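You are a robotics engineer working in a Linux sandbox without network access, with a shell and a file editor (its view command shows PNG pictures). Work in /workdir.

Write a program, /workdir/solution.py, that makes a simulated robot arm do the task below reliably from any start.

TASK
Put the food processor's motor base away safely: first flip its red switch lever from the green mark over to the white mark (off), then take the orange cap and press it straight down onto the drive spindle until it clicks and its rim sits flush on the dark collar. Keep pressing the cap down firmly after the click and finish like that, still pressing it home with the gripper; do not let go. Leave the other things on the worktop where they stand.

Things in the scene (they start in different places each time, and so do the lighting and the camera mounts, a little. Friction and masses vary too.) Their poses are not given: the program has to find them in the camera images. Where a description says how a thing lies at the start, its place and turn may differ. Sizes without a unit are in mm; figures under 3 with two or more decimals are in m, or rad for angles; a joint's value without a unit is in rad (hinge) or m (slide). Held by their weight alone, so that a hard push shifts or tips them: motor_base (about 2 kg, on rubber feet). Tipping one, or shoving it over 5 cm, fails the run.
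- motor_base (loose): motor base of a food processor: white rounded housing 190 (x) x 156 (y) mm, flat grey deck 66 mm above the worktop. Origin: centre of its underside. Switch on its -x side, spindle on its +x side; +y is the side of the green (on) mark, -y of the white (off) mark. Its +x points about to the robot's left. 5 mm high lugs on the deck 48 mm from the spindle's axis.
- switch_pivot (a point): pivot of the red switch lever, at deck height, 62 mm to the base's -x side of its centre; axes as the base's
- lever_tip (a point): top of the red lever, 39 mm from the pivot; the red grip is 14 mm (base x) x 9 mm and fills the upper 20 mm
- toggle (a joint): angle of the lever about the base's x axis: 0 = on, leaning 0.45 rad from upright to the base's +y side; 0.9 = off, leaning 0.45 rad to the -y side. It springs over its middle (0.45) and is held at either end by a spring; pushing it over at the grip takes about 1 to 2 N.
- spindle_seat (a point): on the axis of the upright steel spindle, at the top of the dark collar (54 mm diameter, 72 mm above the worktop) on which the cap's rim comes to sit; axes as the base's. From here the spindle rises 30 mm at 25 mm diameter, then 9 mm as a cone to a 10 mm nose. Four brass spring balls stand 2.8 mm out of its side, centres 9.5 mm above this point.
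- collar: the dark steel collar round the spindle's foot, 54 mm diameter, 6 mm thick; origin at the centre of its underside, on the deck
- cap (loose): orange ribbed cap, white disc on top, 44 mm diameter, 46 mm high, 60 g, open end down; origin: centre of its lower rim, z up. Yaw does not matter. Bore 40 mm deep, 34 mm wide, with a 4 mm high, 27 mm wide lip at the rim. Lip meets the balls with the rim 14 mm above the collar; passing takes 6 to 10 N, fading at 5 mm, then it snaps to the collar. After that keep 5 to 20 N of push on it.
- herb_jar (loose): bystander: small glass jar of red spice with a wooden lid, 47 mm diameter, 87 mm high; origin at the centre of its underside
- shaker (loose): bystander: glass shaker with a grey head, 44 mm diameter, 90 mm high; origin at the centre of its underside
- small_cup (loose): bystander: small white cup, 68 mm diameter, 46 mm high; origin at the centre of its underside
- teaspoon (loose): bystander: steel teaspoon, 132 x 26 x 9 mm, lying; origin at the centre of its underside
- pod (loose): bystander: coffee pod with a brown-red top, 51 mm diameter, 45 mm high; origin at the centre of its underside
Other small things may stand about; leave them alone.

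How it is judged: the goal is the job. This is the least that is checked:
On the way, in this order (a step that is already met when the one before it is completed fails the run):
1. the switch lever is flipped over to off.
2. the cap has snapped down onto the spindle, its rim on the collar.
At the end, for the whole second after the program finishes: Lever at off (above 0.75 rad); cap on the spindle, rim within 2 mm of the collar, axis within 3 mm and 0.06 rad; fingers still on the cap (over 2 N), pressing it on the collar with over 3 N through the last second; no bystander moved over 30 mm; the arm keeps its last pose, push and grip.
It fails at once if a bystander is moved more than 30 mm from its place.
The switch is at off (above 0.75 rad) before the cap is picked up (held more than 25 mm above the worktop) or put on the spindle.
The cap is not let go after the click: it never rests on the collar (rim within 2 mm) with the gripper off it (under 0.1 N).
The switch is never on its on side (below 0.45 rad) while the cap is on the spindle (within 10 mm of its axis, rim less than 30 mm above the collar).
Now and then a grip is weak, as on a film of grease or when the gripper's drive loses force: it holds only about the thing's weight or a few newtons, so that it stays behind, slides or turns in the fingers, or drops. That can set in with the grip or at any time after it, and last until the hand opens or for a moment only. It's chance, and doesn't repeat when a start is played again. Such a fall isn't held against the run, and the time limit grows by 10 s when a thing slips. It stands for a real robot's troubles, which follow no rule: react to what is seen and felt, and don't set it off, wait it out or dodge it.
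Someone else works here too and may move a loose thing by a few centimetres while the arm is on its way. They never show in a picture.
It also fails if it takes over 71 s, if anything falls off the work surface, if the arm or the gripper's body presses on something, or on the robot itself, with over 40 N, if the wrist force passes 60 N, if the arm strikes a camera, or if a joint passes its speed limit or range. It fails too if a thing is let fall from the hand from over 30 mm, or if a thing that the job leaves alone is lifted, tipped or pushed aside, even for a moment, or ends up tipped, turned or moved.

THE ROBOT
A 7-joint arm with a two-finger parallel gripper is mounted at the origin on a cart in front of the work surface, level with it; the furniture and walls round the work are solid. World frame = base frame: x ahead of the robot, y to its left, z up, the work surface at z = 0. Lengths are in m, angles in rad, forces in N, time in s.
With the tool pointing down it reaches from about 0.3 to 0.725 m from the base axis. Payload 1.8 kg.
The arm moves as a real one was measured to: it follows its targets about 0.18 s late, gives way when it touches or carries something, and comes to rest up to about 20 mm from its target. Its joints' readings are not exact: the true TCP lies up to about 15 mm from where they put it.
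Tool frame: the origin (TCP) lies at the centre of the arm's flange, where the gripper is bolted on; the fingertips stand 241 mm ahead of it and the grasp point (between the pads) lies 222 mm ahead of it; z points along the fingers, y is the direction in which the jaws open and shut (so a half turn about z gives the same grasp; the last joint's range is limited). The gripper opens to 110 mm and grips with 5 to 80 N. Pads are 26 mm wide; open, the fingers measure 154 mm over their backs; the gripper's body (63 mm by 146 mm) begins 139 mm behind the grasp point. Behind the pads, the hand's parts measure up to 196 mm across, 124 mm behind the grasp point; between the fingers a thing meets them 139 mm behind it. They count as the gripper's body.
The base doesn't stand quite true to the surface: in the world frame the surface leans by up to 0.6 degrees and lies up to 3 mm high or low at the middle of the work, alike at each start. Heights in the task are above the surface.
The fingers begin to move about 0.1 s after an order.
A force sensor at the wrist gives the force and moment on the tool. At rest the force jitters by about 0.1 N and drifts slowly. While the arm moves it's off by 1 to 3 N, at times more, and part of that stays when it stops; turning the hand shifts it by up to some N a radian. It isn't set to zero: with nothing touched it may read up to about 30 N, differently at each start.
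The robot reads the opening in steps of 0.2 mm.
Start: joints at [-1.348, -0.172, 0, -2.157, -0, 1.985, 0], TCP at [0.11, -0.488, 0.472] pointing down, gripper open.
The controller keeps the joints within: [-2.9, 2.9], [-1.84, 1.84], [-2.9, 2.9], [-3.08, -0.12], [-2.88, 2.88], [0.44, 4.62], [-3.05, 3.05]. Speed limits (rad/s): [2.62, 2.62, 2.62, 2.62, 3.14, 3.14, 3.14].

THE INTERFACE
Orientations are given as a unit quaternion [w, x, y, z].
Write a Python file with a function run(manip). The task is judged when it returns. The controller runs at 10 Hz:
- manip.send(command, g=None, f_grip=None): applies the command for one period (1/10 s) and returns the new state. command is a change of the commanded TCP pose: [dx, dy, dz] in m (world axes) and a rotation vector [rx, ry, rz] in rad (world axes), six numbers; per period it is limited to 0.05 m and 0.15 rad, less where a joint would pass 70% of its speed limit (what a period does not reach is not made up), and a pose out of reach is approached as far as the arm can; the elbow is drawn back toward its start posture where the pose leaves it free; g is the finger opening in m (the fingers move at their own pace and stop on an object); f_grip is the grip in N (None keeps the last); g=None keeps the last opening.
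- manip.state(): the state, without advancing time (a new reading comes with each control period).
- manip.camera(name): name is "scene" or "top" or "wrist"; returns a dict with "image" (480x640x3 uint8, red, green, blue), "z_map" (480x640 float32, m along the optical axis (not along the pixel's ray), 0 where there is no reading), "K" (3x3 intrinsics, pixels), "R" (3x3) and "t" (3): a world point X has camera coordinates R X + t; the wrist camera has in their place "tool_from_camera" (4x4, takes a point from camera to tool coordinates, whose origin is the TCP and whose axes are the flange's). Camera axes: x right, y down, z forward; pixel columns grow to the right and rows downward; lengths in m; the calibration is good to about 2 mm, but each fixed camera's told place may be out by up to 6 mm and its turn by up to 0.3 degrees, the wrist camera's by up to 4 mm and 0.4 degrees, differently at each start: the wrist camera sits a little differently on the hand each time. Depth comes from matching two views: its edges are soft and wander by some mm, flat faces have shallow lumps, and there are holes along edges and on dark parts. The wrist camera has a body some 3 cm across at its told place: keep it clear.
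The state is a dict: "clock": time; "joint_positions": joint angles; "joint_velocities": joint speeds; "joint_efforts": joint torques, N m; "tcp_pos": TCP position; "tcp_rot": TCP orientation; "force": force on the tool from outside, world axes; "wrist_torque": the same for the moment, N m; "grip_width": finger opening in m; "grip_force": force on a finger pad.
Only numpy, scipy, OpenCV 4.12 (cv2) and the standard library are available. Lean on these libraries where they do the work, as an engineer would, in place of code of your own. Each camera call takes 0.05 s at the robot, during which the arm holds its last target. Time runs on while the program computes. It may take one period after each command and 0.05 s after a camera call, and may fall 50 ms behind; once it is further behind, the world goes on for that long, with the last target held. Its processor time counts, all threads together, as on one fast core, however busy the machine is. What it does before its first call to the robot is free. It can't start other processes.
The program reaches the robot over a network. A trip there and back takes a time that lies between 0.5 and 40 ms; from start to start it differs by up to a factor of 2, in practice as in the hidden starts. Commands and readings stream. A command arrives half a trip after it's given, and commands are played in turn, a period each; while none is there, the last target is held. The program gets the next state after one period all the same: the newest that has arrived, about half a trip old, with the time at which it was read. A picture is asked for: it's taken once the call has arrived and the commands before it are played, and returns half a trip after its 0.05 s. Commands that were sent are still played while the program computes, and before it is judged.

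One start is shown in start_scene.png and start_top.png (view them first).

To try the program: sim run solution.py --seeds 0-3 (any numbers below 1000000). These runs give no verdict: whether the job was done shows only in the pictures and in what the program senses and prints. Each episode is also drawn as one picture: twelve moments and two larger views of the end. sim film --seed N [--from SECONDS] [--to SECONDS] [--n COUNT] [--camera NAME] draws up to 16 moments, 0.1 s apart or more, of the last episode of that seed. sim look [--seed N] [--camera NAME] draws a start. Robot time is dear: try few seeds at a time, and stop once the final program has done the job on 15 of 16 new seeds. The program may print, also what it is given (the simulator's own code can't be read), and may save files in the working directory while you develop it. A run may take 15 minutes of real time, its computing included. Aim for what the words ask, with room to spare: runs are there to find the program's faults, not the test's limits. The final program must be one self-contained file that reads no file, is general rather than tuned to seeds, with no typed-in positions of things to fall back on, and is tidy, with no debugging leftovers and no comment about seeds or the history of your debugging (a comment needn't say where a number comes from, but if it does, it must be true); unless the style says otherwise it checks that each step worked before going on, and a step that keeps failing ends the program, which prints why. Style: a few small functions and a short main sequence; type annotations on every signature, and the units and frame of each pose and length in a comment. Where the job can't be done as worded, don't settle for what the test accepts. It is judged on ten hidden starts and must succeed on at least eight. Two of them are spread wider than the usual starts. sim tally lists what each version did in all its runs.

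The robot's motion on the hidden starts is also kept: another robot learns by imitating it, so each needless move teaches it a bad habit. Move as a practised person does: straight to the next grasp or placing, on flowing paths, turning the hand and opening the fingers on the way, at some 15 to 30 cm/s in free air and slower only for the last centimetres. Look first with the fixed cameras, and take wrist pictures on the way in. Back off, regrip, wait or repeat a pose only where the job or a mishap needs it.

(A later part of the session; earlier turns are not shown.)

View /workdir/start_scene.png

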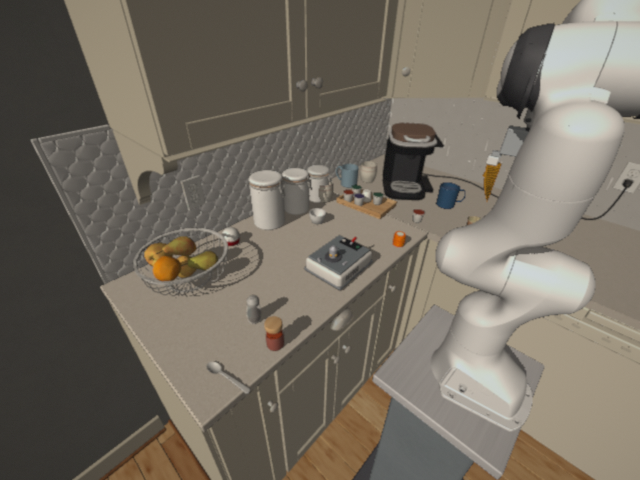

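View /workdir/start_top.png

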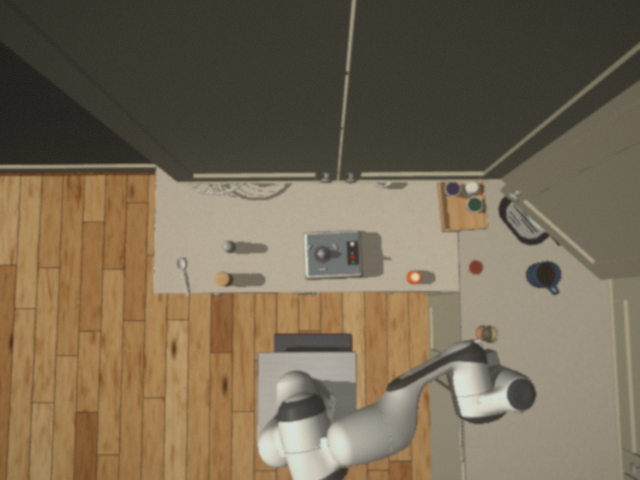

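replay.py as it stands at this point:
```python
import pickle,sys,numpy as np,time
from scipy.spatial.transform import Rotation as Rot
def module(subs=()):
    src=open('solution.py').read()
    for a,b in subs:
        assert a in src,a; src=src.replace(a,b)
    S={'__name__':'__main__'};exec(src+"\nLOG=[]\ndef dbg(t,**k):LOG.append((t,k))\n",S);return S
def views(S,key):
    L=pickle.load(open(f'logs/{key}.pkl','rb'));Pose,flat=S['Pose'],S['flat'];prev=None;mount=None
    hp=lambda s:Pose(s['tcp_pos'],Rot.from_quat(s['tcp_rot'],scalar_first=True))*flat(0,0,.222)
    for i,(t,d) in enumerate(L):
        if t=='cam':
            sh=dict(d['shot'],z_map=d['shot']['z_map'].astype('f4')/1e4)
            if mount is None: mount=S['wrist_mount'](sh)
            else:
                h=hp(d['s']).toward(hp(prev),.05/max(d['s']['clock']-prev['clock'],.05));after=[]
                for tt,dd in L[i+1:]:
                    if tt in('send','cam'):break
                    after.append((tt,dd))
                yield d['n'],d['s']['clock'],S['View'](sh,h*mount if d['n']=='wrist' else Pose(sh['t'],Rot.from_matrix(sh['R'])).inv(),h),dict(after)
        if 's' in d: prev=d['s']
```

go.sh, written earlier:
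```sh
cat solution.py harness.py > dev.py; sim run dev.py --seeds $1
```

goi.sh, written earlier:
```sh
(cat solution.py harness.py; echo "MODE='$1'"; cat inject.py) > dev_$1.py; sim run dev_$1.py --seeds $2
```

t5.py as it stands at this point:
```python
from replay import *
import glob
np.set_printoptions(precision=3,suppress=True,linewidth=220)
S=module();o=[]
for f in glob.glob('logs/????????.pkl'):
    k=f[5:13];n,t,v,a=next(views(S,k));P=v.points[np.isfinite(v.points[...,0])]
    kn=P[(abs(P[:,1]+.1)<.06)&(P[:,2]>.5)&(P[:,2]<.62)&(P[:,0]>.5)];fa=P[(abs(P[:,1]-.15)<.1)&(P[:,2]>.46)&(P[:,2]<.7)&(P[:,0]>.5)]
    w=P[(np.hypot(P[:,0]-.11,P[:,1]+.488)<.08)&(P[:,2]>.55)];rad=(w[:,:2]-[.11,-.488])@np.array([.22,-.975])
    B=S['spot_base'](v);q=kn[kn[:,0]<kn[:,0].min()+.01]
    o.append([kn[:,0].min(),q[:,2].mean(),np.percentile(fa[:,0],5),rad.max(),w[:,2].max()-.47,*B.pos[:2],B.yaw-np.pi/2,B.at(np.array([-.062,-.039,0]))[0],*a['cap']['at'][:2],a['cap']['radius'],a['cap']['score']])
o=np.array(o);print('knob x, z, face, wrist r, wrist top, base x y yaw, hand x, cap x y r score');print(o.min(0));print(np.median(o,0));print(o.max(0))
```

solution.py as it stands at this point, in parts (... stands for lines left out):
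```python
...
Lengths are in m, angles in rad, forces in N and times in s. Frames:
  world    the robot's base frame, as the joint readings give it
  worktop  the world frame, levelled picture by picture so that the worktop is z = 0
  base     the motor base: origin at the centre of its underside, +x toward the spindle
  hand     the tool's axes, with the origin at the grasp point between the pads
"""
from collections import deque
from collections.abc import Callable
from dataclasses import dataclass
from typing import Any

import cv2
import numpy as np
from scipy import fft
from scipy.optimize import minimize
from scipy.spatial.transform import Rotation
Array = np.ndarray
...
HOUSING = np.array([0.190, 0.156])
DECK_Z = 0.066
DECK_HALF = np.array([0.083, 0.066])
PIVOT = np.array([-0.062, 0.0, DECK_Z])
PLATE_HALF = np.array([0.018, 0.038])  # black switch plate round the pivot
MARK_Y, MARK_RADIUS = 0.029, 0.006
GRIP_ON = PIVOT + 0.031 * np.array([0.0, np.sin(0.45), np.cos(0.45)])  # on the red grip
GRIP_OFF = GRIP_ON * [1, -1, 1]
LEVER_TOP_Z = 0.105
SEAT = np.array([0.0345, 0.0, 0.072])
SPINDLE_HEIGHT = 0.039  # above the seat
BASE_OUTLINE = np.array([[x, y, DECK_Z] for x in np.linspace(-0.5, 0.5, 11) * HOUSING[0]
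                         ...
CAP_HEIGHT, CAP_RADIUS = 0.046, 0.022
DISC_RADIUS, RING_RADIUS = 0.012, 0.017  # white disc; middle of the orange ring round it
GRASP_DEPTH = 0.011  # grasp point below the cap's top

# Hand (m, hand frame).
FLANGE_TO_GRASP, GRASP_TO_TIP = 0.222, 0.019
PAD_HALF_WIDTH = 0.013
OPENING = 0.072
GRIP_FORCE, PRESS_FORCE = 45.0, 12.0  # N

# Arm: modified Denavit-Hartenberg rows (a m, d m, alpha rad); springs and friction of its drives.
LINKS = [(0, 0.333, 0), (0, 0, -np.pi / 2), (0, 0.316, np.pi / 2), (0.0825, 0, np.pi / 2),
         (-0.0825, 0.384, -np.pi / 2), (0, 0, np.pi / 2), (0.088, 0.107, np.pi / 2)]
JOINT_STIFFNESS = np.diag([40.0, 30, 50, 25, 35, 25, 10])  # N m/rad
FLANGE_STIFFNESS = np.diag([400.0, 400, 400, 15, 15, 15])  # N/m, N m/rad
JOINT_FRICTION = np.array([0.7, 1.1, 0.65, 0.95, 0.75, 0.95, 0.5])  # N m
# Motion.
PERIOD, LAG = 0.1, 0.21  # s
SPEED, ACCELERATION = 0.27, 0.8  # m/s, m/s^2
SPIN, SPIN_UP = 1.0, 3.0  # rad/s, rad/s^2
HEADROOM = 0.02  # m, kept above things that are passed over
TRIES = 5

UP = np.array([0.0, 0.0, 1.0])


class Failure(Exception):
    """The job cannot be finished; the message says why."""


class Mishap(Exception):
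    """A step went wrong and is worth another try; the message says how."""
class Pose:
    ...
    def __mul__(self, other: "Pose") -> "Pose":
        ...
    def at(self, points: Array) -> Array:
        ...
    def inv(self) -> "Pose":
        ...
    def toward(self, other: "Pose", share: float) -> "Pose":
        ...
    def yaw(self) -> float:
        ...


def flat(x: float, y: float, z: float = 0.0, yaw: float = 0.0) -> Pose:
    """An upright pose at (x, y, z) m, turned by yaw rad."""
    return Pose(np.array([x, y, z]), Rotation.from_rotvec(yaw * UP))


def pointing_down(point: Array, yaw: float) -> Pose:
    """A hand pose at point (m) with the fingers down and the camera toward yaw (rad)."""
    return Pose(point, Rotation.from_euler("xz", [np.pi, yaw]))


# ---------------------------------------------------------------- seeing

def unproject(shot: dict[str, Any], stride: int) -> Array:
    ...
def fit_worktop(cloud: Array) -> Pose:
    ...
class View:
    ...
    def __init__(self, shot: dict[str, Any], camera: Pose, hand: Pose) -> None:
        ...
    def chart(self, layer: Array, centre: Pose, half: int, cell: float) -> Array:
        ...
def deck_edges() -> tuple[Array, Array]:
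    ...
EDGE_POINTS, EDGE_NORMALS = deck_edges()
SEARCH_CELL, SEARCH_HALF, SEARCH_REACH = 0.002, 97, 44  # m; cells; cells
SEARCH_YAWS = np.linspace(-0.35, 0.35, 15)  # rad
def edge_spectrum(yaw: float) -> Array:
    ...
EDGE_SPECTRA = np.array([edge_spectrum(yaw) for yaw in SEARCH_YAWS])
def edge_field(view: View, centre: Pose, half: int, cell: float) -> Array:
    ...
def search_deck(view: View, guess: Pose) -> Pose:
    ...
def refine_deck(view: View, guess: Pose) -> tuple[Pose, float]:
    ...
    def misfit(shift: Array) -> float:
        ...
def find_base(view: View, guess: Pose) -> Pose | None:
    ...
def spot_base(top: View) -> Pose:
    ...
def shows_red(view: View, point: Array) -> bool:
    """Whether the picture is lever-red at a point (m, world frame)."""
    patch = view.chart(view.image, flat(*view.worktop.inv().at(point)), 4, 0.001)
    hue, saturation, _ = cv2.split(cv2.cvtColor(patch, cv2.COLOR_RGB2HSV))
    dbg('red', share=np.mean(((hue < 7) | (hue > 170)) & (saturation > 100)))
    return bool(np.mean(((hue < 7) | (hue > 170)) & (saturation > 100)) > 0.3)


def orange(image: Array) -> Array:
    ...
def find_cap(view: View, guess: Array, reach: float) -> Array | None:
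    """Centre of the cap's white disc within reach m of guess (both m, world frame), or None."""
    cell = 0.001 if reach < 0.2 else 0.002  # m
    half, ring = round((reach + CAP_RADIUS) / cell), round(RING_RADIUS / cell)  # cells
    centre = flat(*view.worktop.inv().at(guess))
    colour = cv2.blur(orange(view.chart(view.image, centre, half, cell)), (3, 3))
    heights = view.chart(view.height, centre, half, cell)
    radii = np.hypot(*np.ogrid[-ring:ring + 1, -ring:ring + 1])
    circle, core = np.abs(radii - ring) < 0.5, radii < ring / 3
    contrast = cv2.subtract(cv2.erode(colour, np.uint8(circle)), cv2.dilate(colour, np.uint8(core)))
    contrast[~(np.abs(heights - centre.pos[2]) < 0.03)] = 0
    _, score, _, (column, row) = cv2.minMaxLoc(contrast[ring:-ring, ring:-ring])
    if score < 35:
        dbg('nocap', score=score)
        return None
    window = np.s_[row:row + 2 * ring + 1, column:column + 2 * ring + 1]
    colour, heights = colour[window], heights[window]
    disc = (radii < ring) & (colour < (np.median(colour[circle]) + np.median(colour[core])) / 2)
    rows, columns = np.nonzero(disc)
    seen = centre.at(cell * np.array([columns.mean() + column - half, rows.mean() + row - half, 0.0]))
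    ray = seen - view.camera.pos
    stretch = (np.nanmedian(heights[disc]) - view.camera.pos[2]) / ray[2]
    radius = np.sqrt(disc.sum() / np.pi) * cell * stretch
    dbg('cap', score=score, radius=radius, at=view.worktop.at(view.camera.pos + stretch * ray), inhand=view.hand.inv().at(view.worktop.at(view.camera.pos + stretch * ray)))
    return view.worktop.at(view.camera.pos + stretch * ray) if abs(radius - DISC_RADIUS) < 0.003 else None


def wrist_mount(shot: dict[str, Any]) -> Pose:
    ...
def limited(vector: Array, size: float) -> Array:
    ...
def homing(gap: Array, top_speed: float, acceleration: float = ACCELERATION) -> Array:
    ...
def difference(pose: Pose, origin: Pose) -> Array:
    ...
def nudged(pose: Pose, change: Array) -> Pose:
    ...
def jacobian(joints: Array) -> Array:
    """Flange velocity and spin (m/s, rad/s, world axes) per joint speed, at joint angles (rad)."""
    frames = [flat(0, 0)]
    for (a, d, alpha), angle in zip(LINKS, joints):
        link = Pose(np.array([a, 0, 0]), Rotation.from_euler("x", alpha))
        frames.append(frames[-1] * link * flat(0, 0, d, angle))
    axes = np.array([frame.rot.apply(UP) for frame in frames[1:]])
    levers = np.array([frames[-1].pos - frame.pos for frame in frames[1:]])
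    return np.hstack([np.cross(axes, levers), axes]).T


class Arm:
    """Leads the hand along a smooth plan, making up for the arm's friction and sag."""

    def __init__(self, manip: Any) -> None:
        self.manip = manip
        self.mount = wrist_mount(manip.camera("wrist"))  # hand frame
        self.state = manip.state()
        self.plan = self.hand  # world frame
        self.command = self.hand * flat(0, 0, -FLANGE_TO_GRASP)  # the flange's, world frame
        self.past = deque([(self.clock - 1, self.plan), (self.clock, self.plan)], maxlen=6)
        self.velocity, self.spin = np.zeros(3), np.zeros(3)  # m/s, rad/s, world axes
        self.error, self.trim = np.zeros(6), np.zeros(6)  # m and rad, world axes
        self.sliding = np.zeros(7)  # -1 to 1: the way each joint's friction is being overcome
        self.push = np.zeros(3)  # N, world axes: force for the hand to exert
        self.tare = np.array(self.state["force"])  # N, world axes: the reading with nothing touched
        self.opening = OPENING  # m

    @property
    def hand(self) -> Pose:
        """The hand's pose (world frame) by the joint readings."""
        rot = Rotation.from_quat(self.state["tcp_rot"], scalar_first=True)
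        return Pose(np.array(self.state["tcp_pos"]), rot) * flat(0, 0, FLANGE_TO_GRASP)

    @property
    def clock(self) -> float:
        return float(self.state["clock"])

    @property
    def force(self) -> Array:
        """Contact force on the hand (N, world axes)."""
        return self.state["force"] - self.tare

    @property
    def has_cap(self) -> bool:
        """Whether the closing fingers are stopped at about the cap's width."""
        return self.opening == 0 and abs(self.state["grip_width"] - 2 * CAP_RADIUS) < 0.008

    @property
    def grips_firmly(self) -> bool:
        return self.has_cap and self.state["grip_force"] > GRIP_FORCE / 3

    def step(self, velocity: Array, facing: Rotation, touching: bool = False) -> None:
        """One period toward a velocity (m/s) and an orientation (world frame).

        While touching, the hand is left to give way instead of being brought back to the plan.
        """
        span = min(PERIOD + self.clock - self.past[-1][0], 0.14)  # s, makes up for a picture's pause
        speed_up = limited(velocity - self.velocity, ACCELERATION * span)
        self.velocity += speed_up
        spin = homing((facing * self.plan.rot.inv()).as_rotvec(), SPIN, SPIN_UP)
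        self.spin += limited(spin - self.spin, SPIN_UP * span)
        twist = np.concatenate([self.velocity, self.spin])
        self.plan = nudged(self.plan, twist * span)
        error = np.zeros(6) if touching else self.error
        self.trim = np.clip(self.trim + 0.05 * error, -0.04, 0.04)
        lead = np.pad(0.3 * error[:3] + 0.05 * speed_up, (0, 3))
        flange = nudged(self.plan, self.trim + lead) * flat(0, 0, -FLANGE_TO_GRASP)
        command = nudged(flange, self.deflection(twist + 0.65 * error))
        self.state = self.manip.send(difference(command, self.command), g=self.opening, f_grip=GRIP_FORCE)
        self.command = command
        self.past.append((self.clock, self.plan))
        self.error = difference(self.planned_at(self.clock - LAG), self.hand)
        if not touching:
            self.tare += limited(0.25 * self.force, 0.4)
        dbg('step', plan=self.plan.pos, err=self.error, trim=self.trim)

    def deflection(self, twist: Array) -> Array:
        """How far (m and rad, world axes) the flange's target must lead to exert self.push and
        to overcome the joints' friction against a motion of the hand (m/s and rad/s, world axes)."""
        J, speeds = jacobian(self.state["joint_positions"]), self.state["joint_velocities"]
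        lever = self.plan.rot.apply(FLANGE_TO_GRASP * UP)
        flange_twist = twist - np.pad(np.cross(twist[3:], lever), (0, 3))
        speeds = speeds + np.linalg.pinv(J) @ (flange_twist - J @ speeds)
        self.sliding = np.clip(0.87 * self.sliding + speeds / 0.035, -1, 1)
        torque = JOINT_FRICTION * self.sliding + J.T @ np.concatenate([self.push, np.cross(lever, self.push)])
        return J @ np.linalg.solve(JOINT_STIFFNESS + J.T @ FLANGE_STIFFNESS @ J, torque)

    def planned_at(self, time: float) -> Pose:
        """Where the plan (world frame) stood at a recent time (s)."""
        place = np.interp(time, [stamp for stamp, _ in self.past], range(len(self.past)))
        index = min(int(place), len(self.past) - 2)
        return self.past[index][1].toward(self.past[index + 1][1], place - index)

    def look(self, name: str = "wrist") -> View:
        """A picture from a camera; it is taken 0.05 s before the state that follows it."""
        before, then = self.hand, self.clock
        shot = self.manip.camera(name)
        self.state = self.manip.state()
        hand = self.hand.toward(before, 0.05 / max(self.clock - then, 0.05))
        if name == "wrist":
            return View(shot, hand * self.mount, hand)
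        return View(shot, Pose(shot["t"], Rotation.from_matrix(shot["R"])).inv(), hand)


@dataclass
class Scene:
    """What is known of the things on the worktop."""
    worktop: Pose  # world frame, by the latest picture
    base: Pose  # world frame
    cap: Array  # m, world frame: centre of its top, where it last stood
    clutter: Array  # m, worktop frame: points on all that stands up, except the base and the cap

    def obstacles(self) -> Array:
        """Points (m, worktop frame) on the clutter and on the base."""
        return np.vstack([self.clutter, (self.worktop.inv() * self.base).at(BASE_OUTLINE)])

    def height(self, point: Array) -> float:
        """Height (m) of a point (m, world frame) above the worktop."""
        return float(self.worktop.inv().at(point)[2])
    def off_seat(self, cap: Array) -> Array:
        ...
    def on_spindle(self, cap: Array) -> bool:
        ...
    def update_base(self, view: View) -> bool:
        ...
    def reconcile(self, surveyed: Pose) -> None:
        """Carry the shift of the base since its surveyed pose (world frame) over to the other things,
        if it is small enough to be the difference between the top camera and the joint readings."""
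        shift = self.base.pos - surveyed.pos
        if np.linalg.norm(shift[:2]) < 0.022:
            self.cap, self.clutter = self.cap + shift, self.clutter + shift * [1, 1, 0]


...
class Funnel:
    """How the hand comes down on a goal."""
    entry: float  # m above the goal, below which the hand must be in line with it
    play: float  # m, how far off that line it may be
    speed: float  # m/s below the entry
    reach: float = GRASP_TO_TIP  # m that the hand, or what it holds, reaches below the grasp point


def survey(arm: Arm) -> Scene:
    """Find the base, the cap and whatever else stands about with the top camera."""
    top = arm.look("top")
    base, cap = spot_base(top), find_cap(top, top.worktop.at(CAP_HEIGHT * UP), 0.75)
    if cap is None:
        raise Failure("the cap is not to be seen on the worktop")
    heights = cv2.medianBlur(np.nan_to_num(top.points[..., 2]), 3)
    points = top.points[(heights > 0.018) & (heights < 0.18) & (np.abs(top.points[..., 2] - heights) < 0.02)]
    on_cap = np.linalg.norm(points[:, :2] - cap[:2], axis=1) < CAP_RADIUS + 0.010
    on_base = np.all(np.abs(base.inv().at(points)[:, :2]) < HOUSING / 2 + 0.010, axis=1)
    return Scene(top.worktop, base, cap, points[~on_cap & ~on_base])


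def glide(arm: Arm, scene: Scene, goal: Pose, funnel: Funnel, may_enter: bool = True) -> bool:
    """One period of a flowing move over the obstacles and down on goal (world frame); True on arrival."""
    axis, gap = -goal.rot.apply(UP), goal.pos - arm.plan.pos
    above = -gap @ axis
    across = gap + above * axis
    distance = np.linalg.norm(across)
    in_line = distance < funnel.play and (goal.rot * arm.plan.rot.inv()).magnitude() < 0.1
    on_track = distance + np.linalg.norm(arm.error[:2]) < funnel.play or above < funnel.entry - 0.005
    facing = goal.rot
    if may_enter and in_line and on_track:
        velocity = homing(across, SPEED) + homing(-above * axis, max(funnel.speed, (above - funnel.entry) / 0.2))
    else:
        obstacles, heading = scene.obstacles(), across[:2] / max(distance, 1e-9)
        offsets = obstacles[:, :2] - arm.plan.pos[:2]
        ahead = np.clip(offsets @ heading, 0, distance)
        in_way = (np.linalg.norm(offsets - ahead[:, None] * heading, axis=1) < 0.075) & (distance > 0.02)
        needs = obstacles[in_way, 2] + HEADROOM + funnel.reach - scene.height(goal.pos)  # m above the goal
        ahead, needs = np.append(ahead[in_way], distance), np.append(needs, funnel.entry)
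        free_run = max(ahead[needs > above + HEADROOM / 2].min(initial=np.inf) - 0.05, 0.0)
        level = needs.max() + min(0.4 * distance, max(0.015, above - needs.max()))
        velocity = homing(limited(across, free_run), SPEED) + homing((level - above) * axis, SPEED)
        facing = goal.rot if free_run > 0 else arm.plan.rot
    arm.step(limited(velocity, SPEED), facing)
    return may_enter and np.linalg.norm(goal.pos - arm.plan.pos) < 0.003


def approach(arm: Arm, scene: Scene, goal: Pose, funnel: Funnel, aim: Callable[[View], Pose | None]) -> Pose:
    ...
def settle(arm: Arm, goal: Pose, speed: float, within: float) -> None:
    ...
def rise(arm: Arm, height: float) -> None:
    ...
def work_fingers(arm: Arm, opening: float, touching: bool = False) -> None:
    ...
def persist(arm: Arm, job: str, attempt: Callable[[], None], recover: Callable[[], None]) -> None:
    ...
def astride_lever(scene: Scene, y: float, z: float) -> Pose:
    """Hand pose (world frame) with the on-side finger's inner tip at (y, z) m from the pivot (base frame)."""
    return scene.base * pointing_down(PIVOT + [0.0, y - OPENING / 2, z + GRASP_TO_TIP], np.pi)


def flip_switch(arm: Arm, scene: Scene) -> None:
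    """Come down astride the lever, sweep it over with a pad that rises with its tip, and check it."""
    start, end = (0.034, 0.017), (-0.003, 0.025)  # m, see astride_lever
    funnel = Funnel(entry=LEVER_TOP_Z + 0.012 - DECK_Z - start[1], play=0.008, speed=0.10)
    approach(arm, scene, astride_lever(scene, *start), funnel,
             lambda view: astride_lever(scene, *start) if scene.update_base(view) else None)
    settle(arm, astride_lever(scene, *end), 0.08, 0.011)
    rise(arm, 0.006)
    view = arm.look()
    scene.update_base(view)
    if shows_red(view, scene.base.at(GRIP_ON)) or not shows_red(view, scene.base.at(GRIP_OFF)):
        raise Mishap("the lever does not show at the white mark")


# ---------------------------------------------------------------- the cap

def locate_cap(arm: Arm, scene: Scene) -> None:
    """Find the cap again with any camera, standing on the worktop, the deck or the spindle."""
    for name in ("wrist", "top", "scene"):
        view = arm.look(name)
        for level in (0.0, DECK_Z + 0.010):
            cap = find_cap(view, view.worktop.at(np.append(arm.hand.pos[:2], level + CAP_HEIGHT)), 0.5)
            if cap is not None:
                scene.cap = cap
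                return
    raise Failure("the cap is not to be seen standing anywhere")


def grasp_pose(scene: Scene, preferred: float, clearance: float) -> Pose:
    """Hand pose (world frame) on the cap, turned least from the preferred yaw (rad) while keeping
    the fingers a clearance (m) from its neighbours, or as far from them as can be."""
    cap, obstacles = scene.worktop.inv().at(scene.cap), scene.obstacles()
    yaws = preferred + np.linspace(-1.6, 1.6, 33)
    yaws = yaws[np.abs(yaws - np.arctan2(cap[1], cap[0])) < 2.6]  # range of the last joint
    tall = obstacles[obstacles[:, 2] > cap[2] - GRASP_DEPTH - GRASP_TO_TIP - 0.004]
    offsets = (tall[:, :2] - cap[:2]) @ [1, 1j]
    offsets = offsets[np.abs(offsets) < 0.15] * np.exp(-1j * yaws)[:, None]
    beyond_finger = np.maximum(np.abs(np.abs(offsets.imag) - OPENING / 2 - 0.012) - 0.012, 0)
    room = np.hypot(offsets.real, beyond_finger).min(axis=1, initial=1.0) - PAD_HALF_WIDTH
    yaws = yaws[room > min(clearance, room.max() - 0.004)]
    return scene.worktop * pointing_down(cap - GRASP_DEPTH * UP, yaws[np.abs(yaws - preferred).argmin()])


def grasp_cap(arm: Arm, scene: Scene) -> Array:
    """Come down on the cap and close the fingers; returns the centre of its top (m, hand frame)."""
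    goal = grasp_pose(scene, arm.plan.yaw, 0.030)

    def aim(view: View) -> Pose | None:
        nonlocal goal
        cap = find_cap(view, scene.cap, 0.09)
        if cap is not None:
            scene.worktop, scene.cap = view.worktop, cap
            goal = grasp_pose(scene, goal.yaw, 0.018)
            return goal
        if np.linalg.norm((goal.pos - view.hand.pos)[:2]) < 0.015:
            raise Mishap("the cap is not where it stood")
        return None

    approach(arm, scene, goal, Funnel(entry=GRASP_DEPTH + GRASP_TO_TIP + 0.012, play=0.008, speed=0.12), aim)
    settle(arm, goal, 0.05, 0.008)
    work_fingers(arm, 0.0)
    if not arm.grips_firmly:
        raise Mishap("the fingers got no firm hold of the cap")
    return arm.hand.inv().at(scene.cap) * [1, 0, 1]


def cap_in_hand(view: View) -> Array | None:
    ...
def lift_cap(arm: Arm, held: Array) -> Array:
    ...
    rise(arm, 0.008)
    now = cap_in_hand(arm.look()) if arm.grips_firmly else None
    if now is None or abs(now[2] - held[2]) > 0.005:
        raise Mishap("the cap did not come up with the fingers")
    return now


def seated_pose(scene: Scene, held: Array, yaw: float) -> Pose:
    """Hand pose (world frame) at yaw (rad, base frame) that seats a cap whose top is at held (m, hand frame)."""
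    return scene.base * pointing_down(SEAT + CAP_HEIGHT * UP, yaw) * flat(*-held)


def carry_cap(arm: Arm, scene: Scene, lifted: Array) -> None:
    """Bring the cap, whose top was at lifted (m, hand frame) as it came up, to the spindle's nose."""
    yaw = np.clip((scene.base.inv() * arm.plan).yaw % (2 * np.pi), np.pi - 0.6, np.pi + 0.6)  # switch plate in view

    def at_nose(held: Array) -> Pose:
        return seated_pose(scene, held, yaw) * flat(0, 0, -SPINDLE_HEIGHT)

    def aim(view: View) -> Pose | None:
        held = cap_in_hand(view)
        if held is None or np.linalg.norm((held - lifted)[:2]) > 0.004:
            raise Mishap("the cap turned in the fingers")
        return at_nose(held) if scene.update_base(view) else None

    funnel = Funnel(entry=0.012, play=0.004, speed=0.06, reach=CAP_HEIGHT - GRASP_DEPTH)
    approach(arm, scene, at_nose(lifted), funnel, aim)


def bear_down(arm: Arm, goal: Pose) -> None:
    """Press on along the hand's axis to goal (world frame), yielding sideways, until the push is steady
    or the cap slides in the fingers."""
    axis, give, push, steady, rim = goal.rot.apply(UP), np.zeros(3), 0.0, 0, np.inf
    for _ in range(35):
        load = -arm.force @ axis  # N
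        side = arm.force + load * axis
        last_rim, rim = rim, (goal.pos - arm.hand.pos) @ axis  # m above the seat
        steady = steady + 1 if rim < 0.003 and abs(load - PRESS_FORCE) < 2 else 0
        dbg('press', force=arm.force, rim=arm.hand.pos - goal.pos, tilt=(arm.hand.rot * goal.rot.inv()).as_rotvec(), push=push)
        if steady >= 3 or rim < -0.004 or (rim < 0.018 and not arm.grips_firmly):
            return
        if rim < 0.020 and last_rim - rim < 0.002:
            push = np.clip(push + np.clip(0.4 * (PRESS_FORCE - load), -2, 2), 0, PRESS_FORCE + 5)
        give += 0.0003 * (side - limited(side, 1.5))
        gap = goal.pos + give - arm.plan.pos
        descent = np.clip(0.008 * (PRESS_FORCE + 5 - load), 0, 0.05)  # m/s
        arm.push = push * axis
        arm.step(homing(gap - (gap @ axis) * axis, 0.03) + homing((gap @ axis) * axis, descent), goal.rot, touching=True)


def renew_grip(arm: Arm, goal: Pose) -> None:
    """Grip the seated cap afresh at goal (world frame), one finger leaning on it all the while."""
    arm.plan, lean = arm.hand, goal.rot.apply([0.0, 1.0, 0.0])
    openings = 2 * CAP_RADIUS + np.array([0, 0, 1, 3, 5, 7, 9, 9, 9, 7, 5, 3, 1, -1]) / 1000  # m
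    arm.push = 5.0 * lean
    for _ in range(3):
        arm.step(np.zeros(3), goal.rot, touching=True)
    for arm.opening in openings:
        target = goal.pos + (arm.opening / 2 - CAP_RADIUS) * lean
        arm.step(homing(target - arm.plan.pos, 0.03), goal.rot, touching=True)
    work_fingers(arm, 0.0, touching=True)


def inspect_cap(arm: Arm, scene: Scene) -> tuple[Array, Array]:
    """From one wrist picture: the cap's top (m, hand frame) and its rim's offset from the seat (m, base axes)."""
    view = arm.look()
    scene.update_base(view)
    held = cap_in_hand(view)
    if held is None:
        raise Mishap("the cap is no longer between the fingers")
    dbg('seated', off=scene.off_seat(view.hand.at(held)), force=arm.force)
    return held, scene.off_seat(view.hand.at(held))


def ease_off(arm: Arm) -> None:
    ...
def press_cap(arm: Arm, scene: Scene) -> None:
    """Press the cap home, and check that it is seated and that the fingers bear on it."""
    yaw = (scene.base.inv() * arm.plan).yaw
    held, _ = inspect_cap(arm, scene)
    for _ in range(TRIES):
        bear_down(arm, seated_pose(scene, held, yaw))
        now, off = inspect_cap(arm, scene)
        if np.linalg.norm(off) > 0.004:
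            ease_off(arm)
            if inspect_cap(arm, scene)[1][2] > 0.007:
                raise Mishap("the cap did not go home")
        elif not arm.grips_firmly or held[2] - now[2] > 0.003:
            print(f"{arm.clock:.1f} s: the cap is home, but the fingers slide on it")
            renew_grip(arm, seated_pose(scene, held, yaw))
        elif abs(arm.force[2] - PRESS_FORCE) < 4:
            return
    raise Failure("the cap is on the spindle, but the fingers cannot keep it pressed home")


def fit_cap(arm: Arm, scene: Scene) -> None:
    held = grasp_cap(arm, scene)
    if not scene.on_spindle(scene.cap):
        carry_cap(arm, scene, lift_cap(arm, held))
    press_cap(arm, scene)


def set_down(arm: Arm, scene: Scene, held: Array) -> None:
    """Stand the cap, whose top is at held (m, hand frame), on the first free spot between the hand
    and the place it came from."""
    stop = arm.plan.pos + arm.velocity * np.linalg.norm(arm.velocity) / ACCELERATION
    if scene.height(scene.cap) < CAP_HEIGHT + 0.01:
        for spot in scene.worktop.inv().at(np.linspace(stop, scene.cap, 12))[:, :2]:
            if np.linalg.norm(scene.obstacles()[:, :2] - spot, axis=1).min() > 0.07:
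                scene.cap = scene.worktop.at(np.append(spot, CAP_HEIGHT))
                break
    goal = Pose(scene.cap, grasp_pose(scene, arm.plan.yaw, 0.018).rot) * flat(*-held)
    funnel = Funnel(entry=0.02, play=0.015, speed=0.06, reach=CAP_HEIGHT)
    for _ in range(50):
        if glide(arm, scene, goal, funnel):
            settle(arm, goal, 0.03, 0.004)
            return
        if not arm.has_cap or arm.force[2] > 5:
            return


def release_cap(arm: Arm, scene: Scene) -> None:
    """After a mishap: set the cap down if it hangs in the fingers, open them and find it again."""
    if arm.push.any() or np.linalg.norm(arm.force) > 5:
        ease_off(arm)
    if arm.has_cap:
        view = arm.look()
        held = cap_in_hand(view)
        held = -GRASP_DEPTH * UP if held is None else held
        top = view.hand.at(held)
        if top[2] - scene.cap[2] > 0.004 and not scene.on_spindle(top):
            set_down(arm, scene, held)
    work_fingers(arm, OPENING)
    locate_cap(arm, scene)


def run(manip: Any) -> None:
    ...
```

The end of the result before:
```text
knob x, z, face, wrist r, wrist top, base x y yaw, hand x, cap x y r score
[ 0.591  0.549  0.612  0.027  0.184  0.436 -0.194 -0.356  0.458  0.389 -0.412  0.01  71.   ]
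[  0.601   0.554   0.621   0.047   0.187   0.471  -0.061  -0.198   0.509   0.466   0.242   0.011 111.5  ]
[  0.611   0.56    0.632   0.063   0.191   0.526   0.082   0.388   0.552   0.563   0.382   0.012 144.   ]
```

```bash
cd /workdir; cat > t6.py <<'E'
import glob,pickle,numpy as np
from scipy.spatial.transform import Rotation as Rot
np.set_printoptions(precision=0,suppress=True,linewidth=220)
for f in sorted(glob.glob('logs/????????.pkl')):
    L=pickle.load(open(f,'rb'));C=[];t=0
    for tag,d in L:
        if 's' in d:t=d['s']['clock']
        if tag=='send' and d['g']==0 and t>3:break
        if tag=='cap':C.append((round(t,1),d['at'][:2]*1e3,int(np.linalg.norm(d['inhand'])*1e3)))
    print(f[5:13],C[0][1],[(a,b-C[0][1],c) for a,b,c in C[1:]])
E
python3 t6.py | sed 's/array//g;s/np.float64//g'
```

```text
07012400 [563. 306.] [(6.0, ([-5., 22.]), 157), (6.5, ([-6., 23.]), 58)]
1341b03c [492. 318.] [(5.9, ([14., -1.]), 165), (6.3, ([21., 15.]), 69)]
1b644b7f [ 397. -412.] [(6.4, ([ -1., -15.]), 132), (6.9, ([ -2., -12.]), 50)]
220825b3 [390. 320.] [(6.2, ([  9., -11.]), 147), (6.7, ([ 8., -9.]), 72)]
2d7380ac [493. 290.] [(6.5, ([ 24., -16.]), 133), (6.9, ([ 22., -13.]), 68)]
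2f861349 [530. 348.] [(6.4, ([12.,  3.]), 156), (6.9, ([11.,  4.]), 58)]
39081590 [430. 226.] [(5.5, ([ 10., -11.]), 162), (6.0, ([ 11., -10.]), 106), (6.4, ([ 9., -7.]), 38)]
4608ecc4 [441. 245.] [(6.0, ([-13., -32.]), 78)]
4e5d889c [ 508. -339.] [(5.5, ([-4., 16.]), 136), (5.9, ([-5., 18.]), 41)]
4f514e98 [432. 256.] [(5.8, ([12., -7.]), 164), (6.2, ([15., -6.]), 100), (6.7, ([14., -5.]), 31)]
56ecca57 [499. 294.] [(6.9, ([34.,  1.]), 74), (7.3, ([33.,  3.]), 45), (7.8, ([35.,  1.]), 96), (8.3, ([34.,  2.]), 50)]
65a1e0c9 [473. 344.] [(6.5, ([15., -9.]), 134), (7.0, ([15., -7.]), 46)]
68b5758b [485. 240.] [(6.3, ([18., -3.]), 92), (6.8, ([16., -2.]), 32)]
697669ee [ 389. -349.] [(4.4, ([ 13., -14.]), 161), (4.9, ([ 12., -13.]), 116), (5.3, ([13., -9.]), 39)]
77cdca06 [459. 382.] [(6.2, ([13., -0.]), 157), (6.7, ([12.,  2.]), 80)]
9fd20b27 [509. 197.] [(5.6, ([-16., -20.]), 155), (6.1, ([-17., -16.]), 57)]
a7196062 [ 451. -411.] [(5.8, ([ 11., -15.]), 129), (6.2, ([ 11., -13.]), 46)]
c74caf86 [449. 120.] [(5.0, ([  6., -14.]), 168), (5.4, ([  8., -12.]), 108), (5.9, ([  7., -10.]), 38)]
cf7a4973 [ 456. -326.] [(5.2, ([35., -5.]), 142), (5.7, ([35., -3.]), 52)]
f367cdaa [476. 142.] [(5.3, ([ 16., -16.]), 142), (5.8, ([ 16., -12.]), 57)]
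```

```bash
cd /workdir; python3 - <<'E'
s=open('solution.py').read()
def R(a,b):
    global s
    assert s.count(a)==1,(a,s.count(a)); s=s.replace(a,b)
R('''def pointing_down(point: Array, yaw: float) -> Pose:
    """A hand pose at point (m) with the fingers down and the camera toward yaw (rad)."""
    return Pose(point, Rotation.from_euler("xz", [np.pi, yaw]))''','''def pointing_down(point: Array, yaw: float, pitch: float = 0.0) -> Pose:
    """A hand pose at point (m): fingers down, camera toward yaw (rad), wrist leaning back by pitch (rad)."""
    return Pose(point, Rotation.from_euler("yxz", [pitch, np.pi, yaw]))''')
R("OPENING = 0.072\n","OPENING = 0.072\nWRIST_HEIGHT, WRIST_ROOM = 0.38, 0.065  # the wrist's distance behind the grasp point; room it needs ahead\n")
R("UP = np.array([0.0, 0.0, 1.0])\n","UP = np.array([0.0, 0.0, 1.0])\ncv2.setNumThreads(1)\n")
R("abs(radius - DISC_RADIUS) < 0.003","abs(radius - DISC_RADIUS) < 2 * cell")
R('''    clutter: Array  # m, worktop frame: points on all that stands up, except the base and the cap
''','''    clutter: Array  # m, worktop frame: points on all that stands up, except the base and the cap
    overhang: Array  # m, worktop frame: points on the furniture behind the work, at wrist height
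    pitch: float = 0.0  # rad, the hand's lean from the held cap's axis (see pointing_down)

    @property
    def up(self) -> Array:
        """The worktop's normal (world axes)."""
        return self.worktop.rot.apply(UP)
''')
R('''            self.cap, self.clutter = self.cap + shift, self.clutter + shift * [1, 1, 0]
''','''            self.cap = self.cap + shift
            self.clutter, self.overhang = self.clutter + shift * [1, 1, 0], self.overhang + shift
''')
a=s.index("def survey(");b=s.index("def glide(")
s=s[:a]+'''def locate_cap(arm: Arm, cameras: tuple[str, ...]) -> Array:
    """The top (m, world frame) of the cap standing on the worktop or the base, by the first camera to see it."""
    for name in cameras:
        view = arm.look(name)
        for level in (0.0, SEAT[2]):
            cap = find_cap(view, view.worktop.at((level + CAP_HEIGHT) * UP), 0.75)
            if cap is not None:
                return cap
    raise Failure("no camera sees the cap standing upright; it may have tipped over or fallen off")


def survey(arm: Arm) -> Scene:
    """Find the base, the cap and whatever else stands about with the fixed cameras."""
    top = arm.look("top")
    base, cap = spot_base(top), locate_cap(arm, ("top", "scene"))
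    heights = cv2.medianBlur(np.nan_to_num(top.points[..., 2]), 3)
    points = top.points[(heights > 0.018) & (np.abs(top.points[..., 2] - heights) < 0.02)]
    on_cap = np.linalg.norm(points[:, :2] - cap[:2], axis=1) < CAP_RADIUS + 0.010
    on_base = np.all(np.abs(base.inv().at(points)[:, :2]) < HOUSING / 2 + 0.010, axis=1)
    clutter = points[(points[:, 2] < 0.18) & ~on_cap & ~on_base]
    overhang = points[(np.abs(points[:, 2] - 0.55) < 0.1) & (points[:, 0] > base.pos[0])]
    return Scene(top.worktop, base, cap, clutter, overhang)


'''+s[b:]
a=s.index("def locate_cap(arm: Arm, scene");b=s.index("def grasp_pose(")
s=s[:a]+s[b:]
R("    locate_cap(arm, scene)\n",'    scene.cap = locate_cap(arm, ("wrist", "top", "scene"))\n')
R("axis, gap = -goal.rot.apply(UP), goal.pos - arm.plan.pos","axis, gap = scene.up, goal.pos - arm.plan.pos")
R('''    """Hand pose (world frame) with the on-side finger's inner tip at (y, z) m from the pivot (base frame)."""
    return scene.base * pointing_down(PIVOT + [0.0, y - OPENING / 2, z + GRASP_TO_TIP], np.pi)''',
'''    """Hand pose (world frame) with the on-side finger's inner tip at (y, z) m from the pivot (base frame).

    The hand leans back from the push, which keeps the wrist clear of the furniture behind the base.
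    """
    tip = Pose(PIVOT + [0.0, y, z], Rotation.from_euler("x", -0.13))
    return scene.base * tip * pointing_down(np.array([0.0, -OPENING / 2, GRASP_TO_TIP]), np.pi)''')
R("play=0.008, speed=0.10)","play=0.008, speed=0.10, reach=0.024)")
R('''    yaws = preferred + np.linspace(-1.6, 1.6, 33)
    yaws = yaws[np.abs(yaws - np.arctan2(cap[1], cap[0])) < 2.6]  # range of the last joint
''','''    behind = scene.overhang[np.abs(scene.overhang[:, 1] - cap[1]) < 0.04, 0].min(initial=np.inf) - cap[0]
    lean = np.clip((WRIST_ROOM - behind) / WRIST_HEIGHT, 0.0, 0.2)  # rad, to keep the wrist off the furniture
    bearing = np.arctan2(cap[1], cap[0])
    preferred = bearing + np.angle(np.exp(1j * (preferred - bearing)))
    yaws = preferred + np.linspace(-2.0, 2.0, 41)
    in_range = np.abs(yaws - bearing) < 2.4  # of the last joint
    yaws = yaws[in_range & (np.cos(yaws) > 0.6)] if lean > 0 else yaws[in_range]
''')
R('''    return scene.worktop * pointing_down(cap - GRASP_DEPTH * UP, yaws[np.abs(yaws - preferred).argmin()])''',
'''    yaw = yaws[np.abs(yaws - preferred).argmin()]
    return scene.worktop * pointing_down(cap - GRASP_DEPTH * UP, yaw, lean / np.cos(yaw))''')
R('''    return arm.hand.inv().at(scene.cap) * [1, 0, 1]
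''','''    scene.pitch = float(np.arcsin(arm.hand.rot.inv().apply(scene.up)[0]))
    return arm.hand.inv().at(scene.cap)
''')
R('''def seated_pose(scene: Scene, held: Array, yaw: float) -> Pose:
    """Hand pose (world frame) at yaw (rad, base frame) that seats a cap whose top is at held (m, hand frame)."""
    return scene.base * pointing_down(SEAT + CAP_HEIGHT * UP, yaw) * flat(*-held)''',
'''def over_seat(scene: Scene, held: Array, yaw: float, height: float) -> Pose:
    """Hand pose (world frame) at yaw (rad, base frame) that puts the cap, whose top is at held
    (m, hand frame), on the spindle's axis with its rim height m above the seat."""
    return scene.base * pointing_down(SEAT + (height + CAP_HEIGHT) * UP, yaw, scene.pitch) * flat(*-held)''')
R('''
    def at_nose(held: Array) -> Pose:
        return seated_pose(scene, held, yaw) * flat(0, 0, -SPINDLE_HEIGHT)
''','')
R("at_nose(held) if","over_seat(scene, held, yaw, SPINDLE_HEIGHT) if")
R("at_nose(lifted)","over_seat(scene, lifted, yaw, SPINDLE_HEIGHT)")
R('''def bear_down(arm: Arm, goal: Pose) -> None:
    """Press on along the hand's axis to goal (world frame), yielding sideways, until the push is steady
    or the cap slides in the fingers."""
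    axis, give, push, steady, rim = goal.rot.apply(UP), np.zeros(3), 0.0, 0, np.inf
''','''def bear_down(arm: Arm, goal: Pose, axis: Array) -> None:
    """Press on along axis to goal (both in the world frame), yielding sideways, until the push is
    steady or the cap slides in the fingers."""
    give, push, steady, rim = np.zeros(3), 0.0, 0, np.inf  # m; N; periods; m
''')
R('''        arm.step(homing(gap - (gap @ axis) * axis, 0.03) + homing((gap @ axis) * axis, descent), goal.rot, touching=True)
''','''        along = (gap @ axis) * axis
        arm.step(homing(gap - along, 0.03) + homing(along, descent), goal.rot, touching=True)
''')
R("bear_down(arm, seated_pose(scene, held, yaw))","bear_down(arm, over_seat(scene, held, yaw, 0.0), -scene.up)")
R("renew_grip(arm, seated_pose(scene, held, yaw))","renew_grip(arm, over_seat(scene, held, yaw, 0.0))")
a=s.index("    arm.plan, lean = arm.hand");b=s.index("def inspect_cap")
s=s[:a]+'''    sideways = goal.rot.apply([0.0, 1.0, 0.0])
    arm.plan, arm.push = arm.hand, 5.0 * sideways
    for _ in range(3):
        arm.step(np.zeros(3), goal.rot, touching=True)
    for slack in np.array([0, 0, 1, 3, 5, 7, 9, 9, 9, 7, 5, 3, 1, -1]) / 1000:  # m beyond the cap's width
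        arm.opening = 2 * CAP_RADIUS + slack
        arm.step(homing(goal.pos + slack / 2 * sideways - arm.plan.pos, 0.03), goal.rot, touching=True)
    work_fingers(arm, 0.0, touching=True)


'''+s[b:]
R('''    goal = Pose(scene.cap, grasp_pose(scene, arm.plan.yaw, 0.018).rot) * flat(*-held)
''','''    yaw = grasp_pose(scene, arm.plan.yaw, 0.018).yaw
    goal = scene.worktop * pointing_down(scene.worktop.inv().at(scene.cap), yaw, scene.pitch) * flat(*-held)
''')
R('''def fit_cap(arm: Arm, scene: Scene) -> None:
''','''def fit_cap(arm: Arm, scene: Scene) -> None:
    """Take the cap, bring it to the spindle unless it already sits there, and press it home."""
''')
R('''    dbg('red', share=np.mean(((hue < 7) | (hue > 170)) & (saturation > 100)))
''','''    dbg('red', share=np.mean(((hue < 7) | (hue > 170)) & (saturation > 100)))
''')
R('''def locate_cap(arm: Arm, cameras: tuple[str, ...]) -> Array:
    """The top (m, world frame) of the cap standing on the worktop or the base, by the first camera to see it."""
    for name in cameras:
        view = arm.look(name)
''','''def locate_cap(views: Iterable[View]) -> Array:
    """The top (m, world frame) of the cap standing on the worktop or the base, in the first view to show it."""
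    for view in views:
''')
R('locate_cap(arm, ("top", "scene"))','locate_cap(top if name == "top" else arm.look(name) for name in ("top", "scene"))')
R('base, cap = spot_base(top), locate_cap(top if','base = spot_base(top)\n    cap = locate_cap(top if')
R('locate_cap(arm, ("wrist", "top", "scene"))','locate_cap(map(arm.look, ("wrist", "top", "scene")))')
R("import Callable","import Callable, Iterable")
open('src.py','w').write(s)
E
cat > build.sh <<'E'
grep -v '^ *dbg(' src.py > solution.py
E
sh build.sh; sed -i 's/solution.py/src.py/' go.sh goi.sh replay.py
cat > t7.py <<'E'
from replay import *
import glob
S=module()
for f in glob.glob('logs/????????.pkl'):
    k=f[5:13];n,t,v,a=next(views(S,k))
    class A: 
        def look(s,n): return v
    t0=time.process_time();sc=S['survey'](A());t1=time.process_time();g=S['grasp_pose'](sc,sc.base.yaw-np.pi,.03)
    print(k,sc.cap.round(3),len(sc.clutter),len(sc.overhang),round(sc.base.yaw-np.pi,2),round(g.yaw,2),g.rot.apply([0,0,-1]).round(2),round(t1-t0,3))
    if k in('07012400',):
        for n,t,v,a in views(S,k):
            if n=='wrist' and 'cap' in a: t0=time.process_time();print(S['locate_cap']([v]) if t<7.5 else '',a['cap']['at'],time.process_time()-t0)
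E
OMP_NUM_THREADS=1 python3 t7.py; awk 'length>120' solution.py; wc -l solution.py
```

```text
56ecca57 [0.499 0.294 0.044] 1201 2013 -1.66 -0.86 [-0.  0.  1.] 0.108
c74caf86 [0.449 0.119 0.04 ] 1116 2301 -1.88 -1.88 [ 0.   -0.01  1.  ] 0.037
220825b3 [0.39  0.32  0.041] 1058 2127 -1.91 -1.31 [-0. -0.  1.] 0.06
07012400 [0.563 0.306 0.054] 1077 2104 -1.59 -0.89 [-0.03  0.04  1.  ] 0.049
[0.55790814 0.32709019 0.05733483] [0.55778963 0.32730099 0.05723612] 0.02592891999999991
[0.55765903 0.32842019 0.059361  ] [0.55768018 0.32831772 0.05935083] 0.024922837000000087
 [0.55756882 0.32840912 0.06911323] 6.943000000037003e-06
 [0.54964186 0.22962738 0.1790789 ] 4.765000000128694e-06
68b5758b [0.485 0.24  0.043] 999 2235 -1.92 -0.12 [-0. -0.  1.] 0.036
cf7a4973 [ 0.456 -0.326  0.047] 1187 2211 -1.89 -1.89 [ 0.   -0.01  1.  ] 0.037
77cdca06 [0.459 0.382 0.052] 1105 2064 -1.76 -1.66 [ 0. -0.  1.] 0.036
f367cdaa [0.476 0.142 0.052] 1135 2249 -1.18 -1.18 [ 0.   -0.01  1.  ] 0.036
2f861349 [0.53  0.348 0.054] 1031 2239 -1.66 -1.66 [-0. -0.  1.] 0.036
a7196062 [ 0.451 -0.41   0.043] 1055 2120 -1.65 -1.65 [-0. -0.  1.] 0.039
2d7380ac [0.493 0.29  0.049] 1076 2109 -1.89 -0.29 [-0.01 -0.    1.  ] 0.037
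1341b03c [0.492 0.318 0.056] 1241 2330 -1.32 -1.32 [ 0.   -0.01  1.  ] 0.059
4f514e98 [0.432 0.256 0.048] 1117 2340 -1.93 -0.73 [ 0.   -0.01  1.  ] 0.037
1b644b7f [ 0.397 -0.412  0.05 ] 973 2018 -1.81 -1.81 [-0.01 -0.    1.  ] 0.055
39081590 [0.43  0.226 0.044] 1039 2129 -1.85 -1.85 [-0.   -0.01  1.  ] 0.039
4e5d889c [ 0.508 -0.339  0.054] 1087 2327 -1.5 -1.5 [ 0. -0.  1.] 0.036
65a1e0c9 [0.473 0.344 0.046] 1140 2461 -1.27 -1.27 [-0. -0.  1.] 0.036
697669ee [ 0.389 -0.349  0.045] 1150 2442 -1.91 -1.91 [ 0. -0.  1.] 0.039
9fd20b27 [0.509 0.197 0.048] 1090 2387 -1.34 -1.34 [-0.01 -0.    1.  ] 0.036
4608ecc4 [0.441 0.245 0.052] 1075 2014 -1.77 -1.77 [-0.01 -0.    1.  ] 0.063
818 solution.py
```

```bash
cd /workdir; python3 - <<'E'
s=open('src.py').read()
def R(a,b):
    global s
    assert s.count(a)==1,(a,s.count(a)); s=s.replace(a,b)
R('''    bearing = np.arctan2(cap[1], cap[0])
    preferred = bearing + np.angle(np.exp(1j * (preferred - bearing)))
    yaws = preferred + np.linspace(-2.0, 2.0, 41)
    in_range = np.abs(yaws - bearing) < 2.4  # of the last joint
    yaws = yaws[in_range & (np.cos(yaws) > 0.6)] if lean > 0 else yaws[in_range]
''','''    bearing = np.arctan2(cap[1], cap[0])
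    preferred = bearing + np.angle(np.exp(1j * (preferred - bearing)))
    yaws = bearing + np.linspace(-2.4, 2.4, 97)  # within the last joint's range
    yaws = yaws[np.cos(yaws) > 0.6] if lean > 0 else yaws
''')
open('src.py','w').write(s)
E
sh build.sh; sh go.sh 20-23; sh goi.sh weak 24-24
```

```text
seed 20: ran (13.85 s, 0.18 s of it while the program computed)
  peaks (forces smoothed over 0.04 s; joint_speed as a share of its limit): {'wrist_N': 15.89, 'joint_speed': 0.23}; upsets: ['cap was moved 26 mm at 5.5 s']
  printed:
    4.1 s: switching off: done
    12.5 s: fitting the cap: done
    log 07012400
seed 21: ran (11.81 s, 0.12 s of it while the program computed)
  peaks (forces smoothed over 0.04 s; joint_speed as a share of its limit): {'wrist_N': 17.36, 'joint_speed': 0.35}
  printed:
    4.1 s: switching off: done
    10.5 s: fitting the cap: done
    log fa287827
seed 22: ran (12.43 s, 0.13 s of it while the program computed)
  peaks (forces smoothed over 0.04 s; joint_speed as a share of its limit): {'wrist_N': 15.36, 'joint_speed': 0.26}
  printed:
    4.2 s: switching off: done
    11.1 s: fitting the cap: done
    log 89000168
seed 23: ran (11.57 s, 0.25 s of it while the program computed)
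  peaks (forces smoothed over 0.04 s; joint_speed as a share of its limit): {'wrist_N': 14.49, 'joint_speed': 0.35}; upsets: ['cap was moved 27 mm at 1.8 s']
  printed:
    4.1 s: switching off: done
    10.3 s: fitting the cap: done
    log 7c3b3827
seed 20 drawn, picture: /workdir/pics/film_35_20.png
seed 21 drawn, picture: /workdir/pics/film_35_21.png
seed 22 drawn, picture: /workdir/pics/film_35_22.png
seed 23 drawn, picture: /workdir/pics/film_35_23.png
4 run
seed 24: ran (15.97 s, 0.45 s of it while the program computed)
  peaks (forces smoothed over 0.04 s; joint_speed as a share of its limit): {'wrist_N': 14.2, 'joint_speed': 0.26}; upsets: ['cap was moved 35 mm at 5.0 s']
  printed:
    4.1 s: switching off: done
    7.9 s: fitting the cap: the grip on the cap gave way
    14.6 s: fitting the cap: done
    log f6b279b7
seed 24 drawn, picture: /workdir/pics/film_36_24.png
1 run
```

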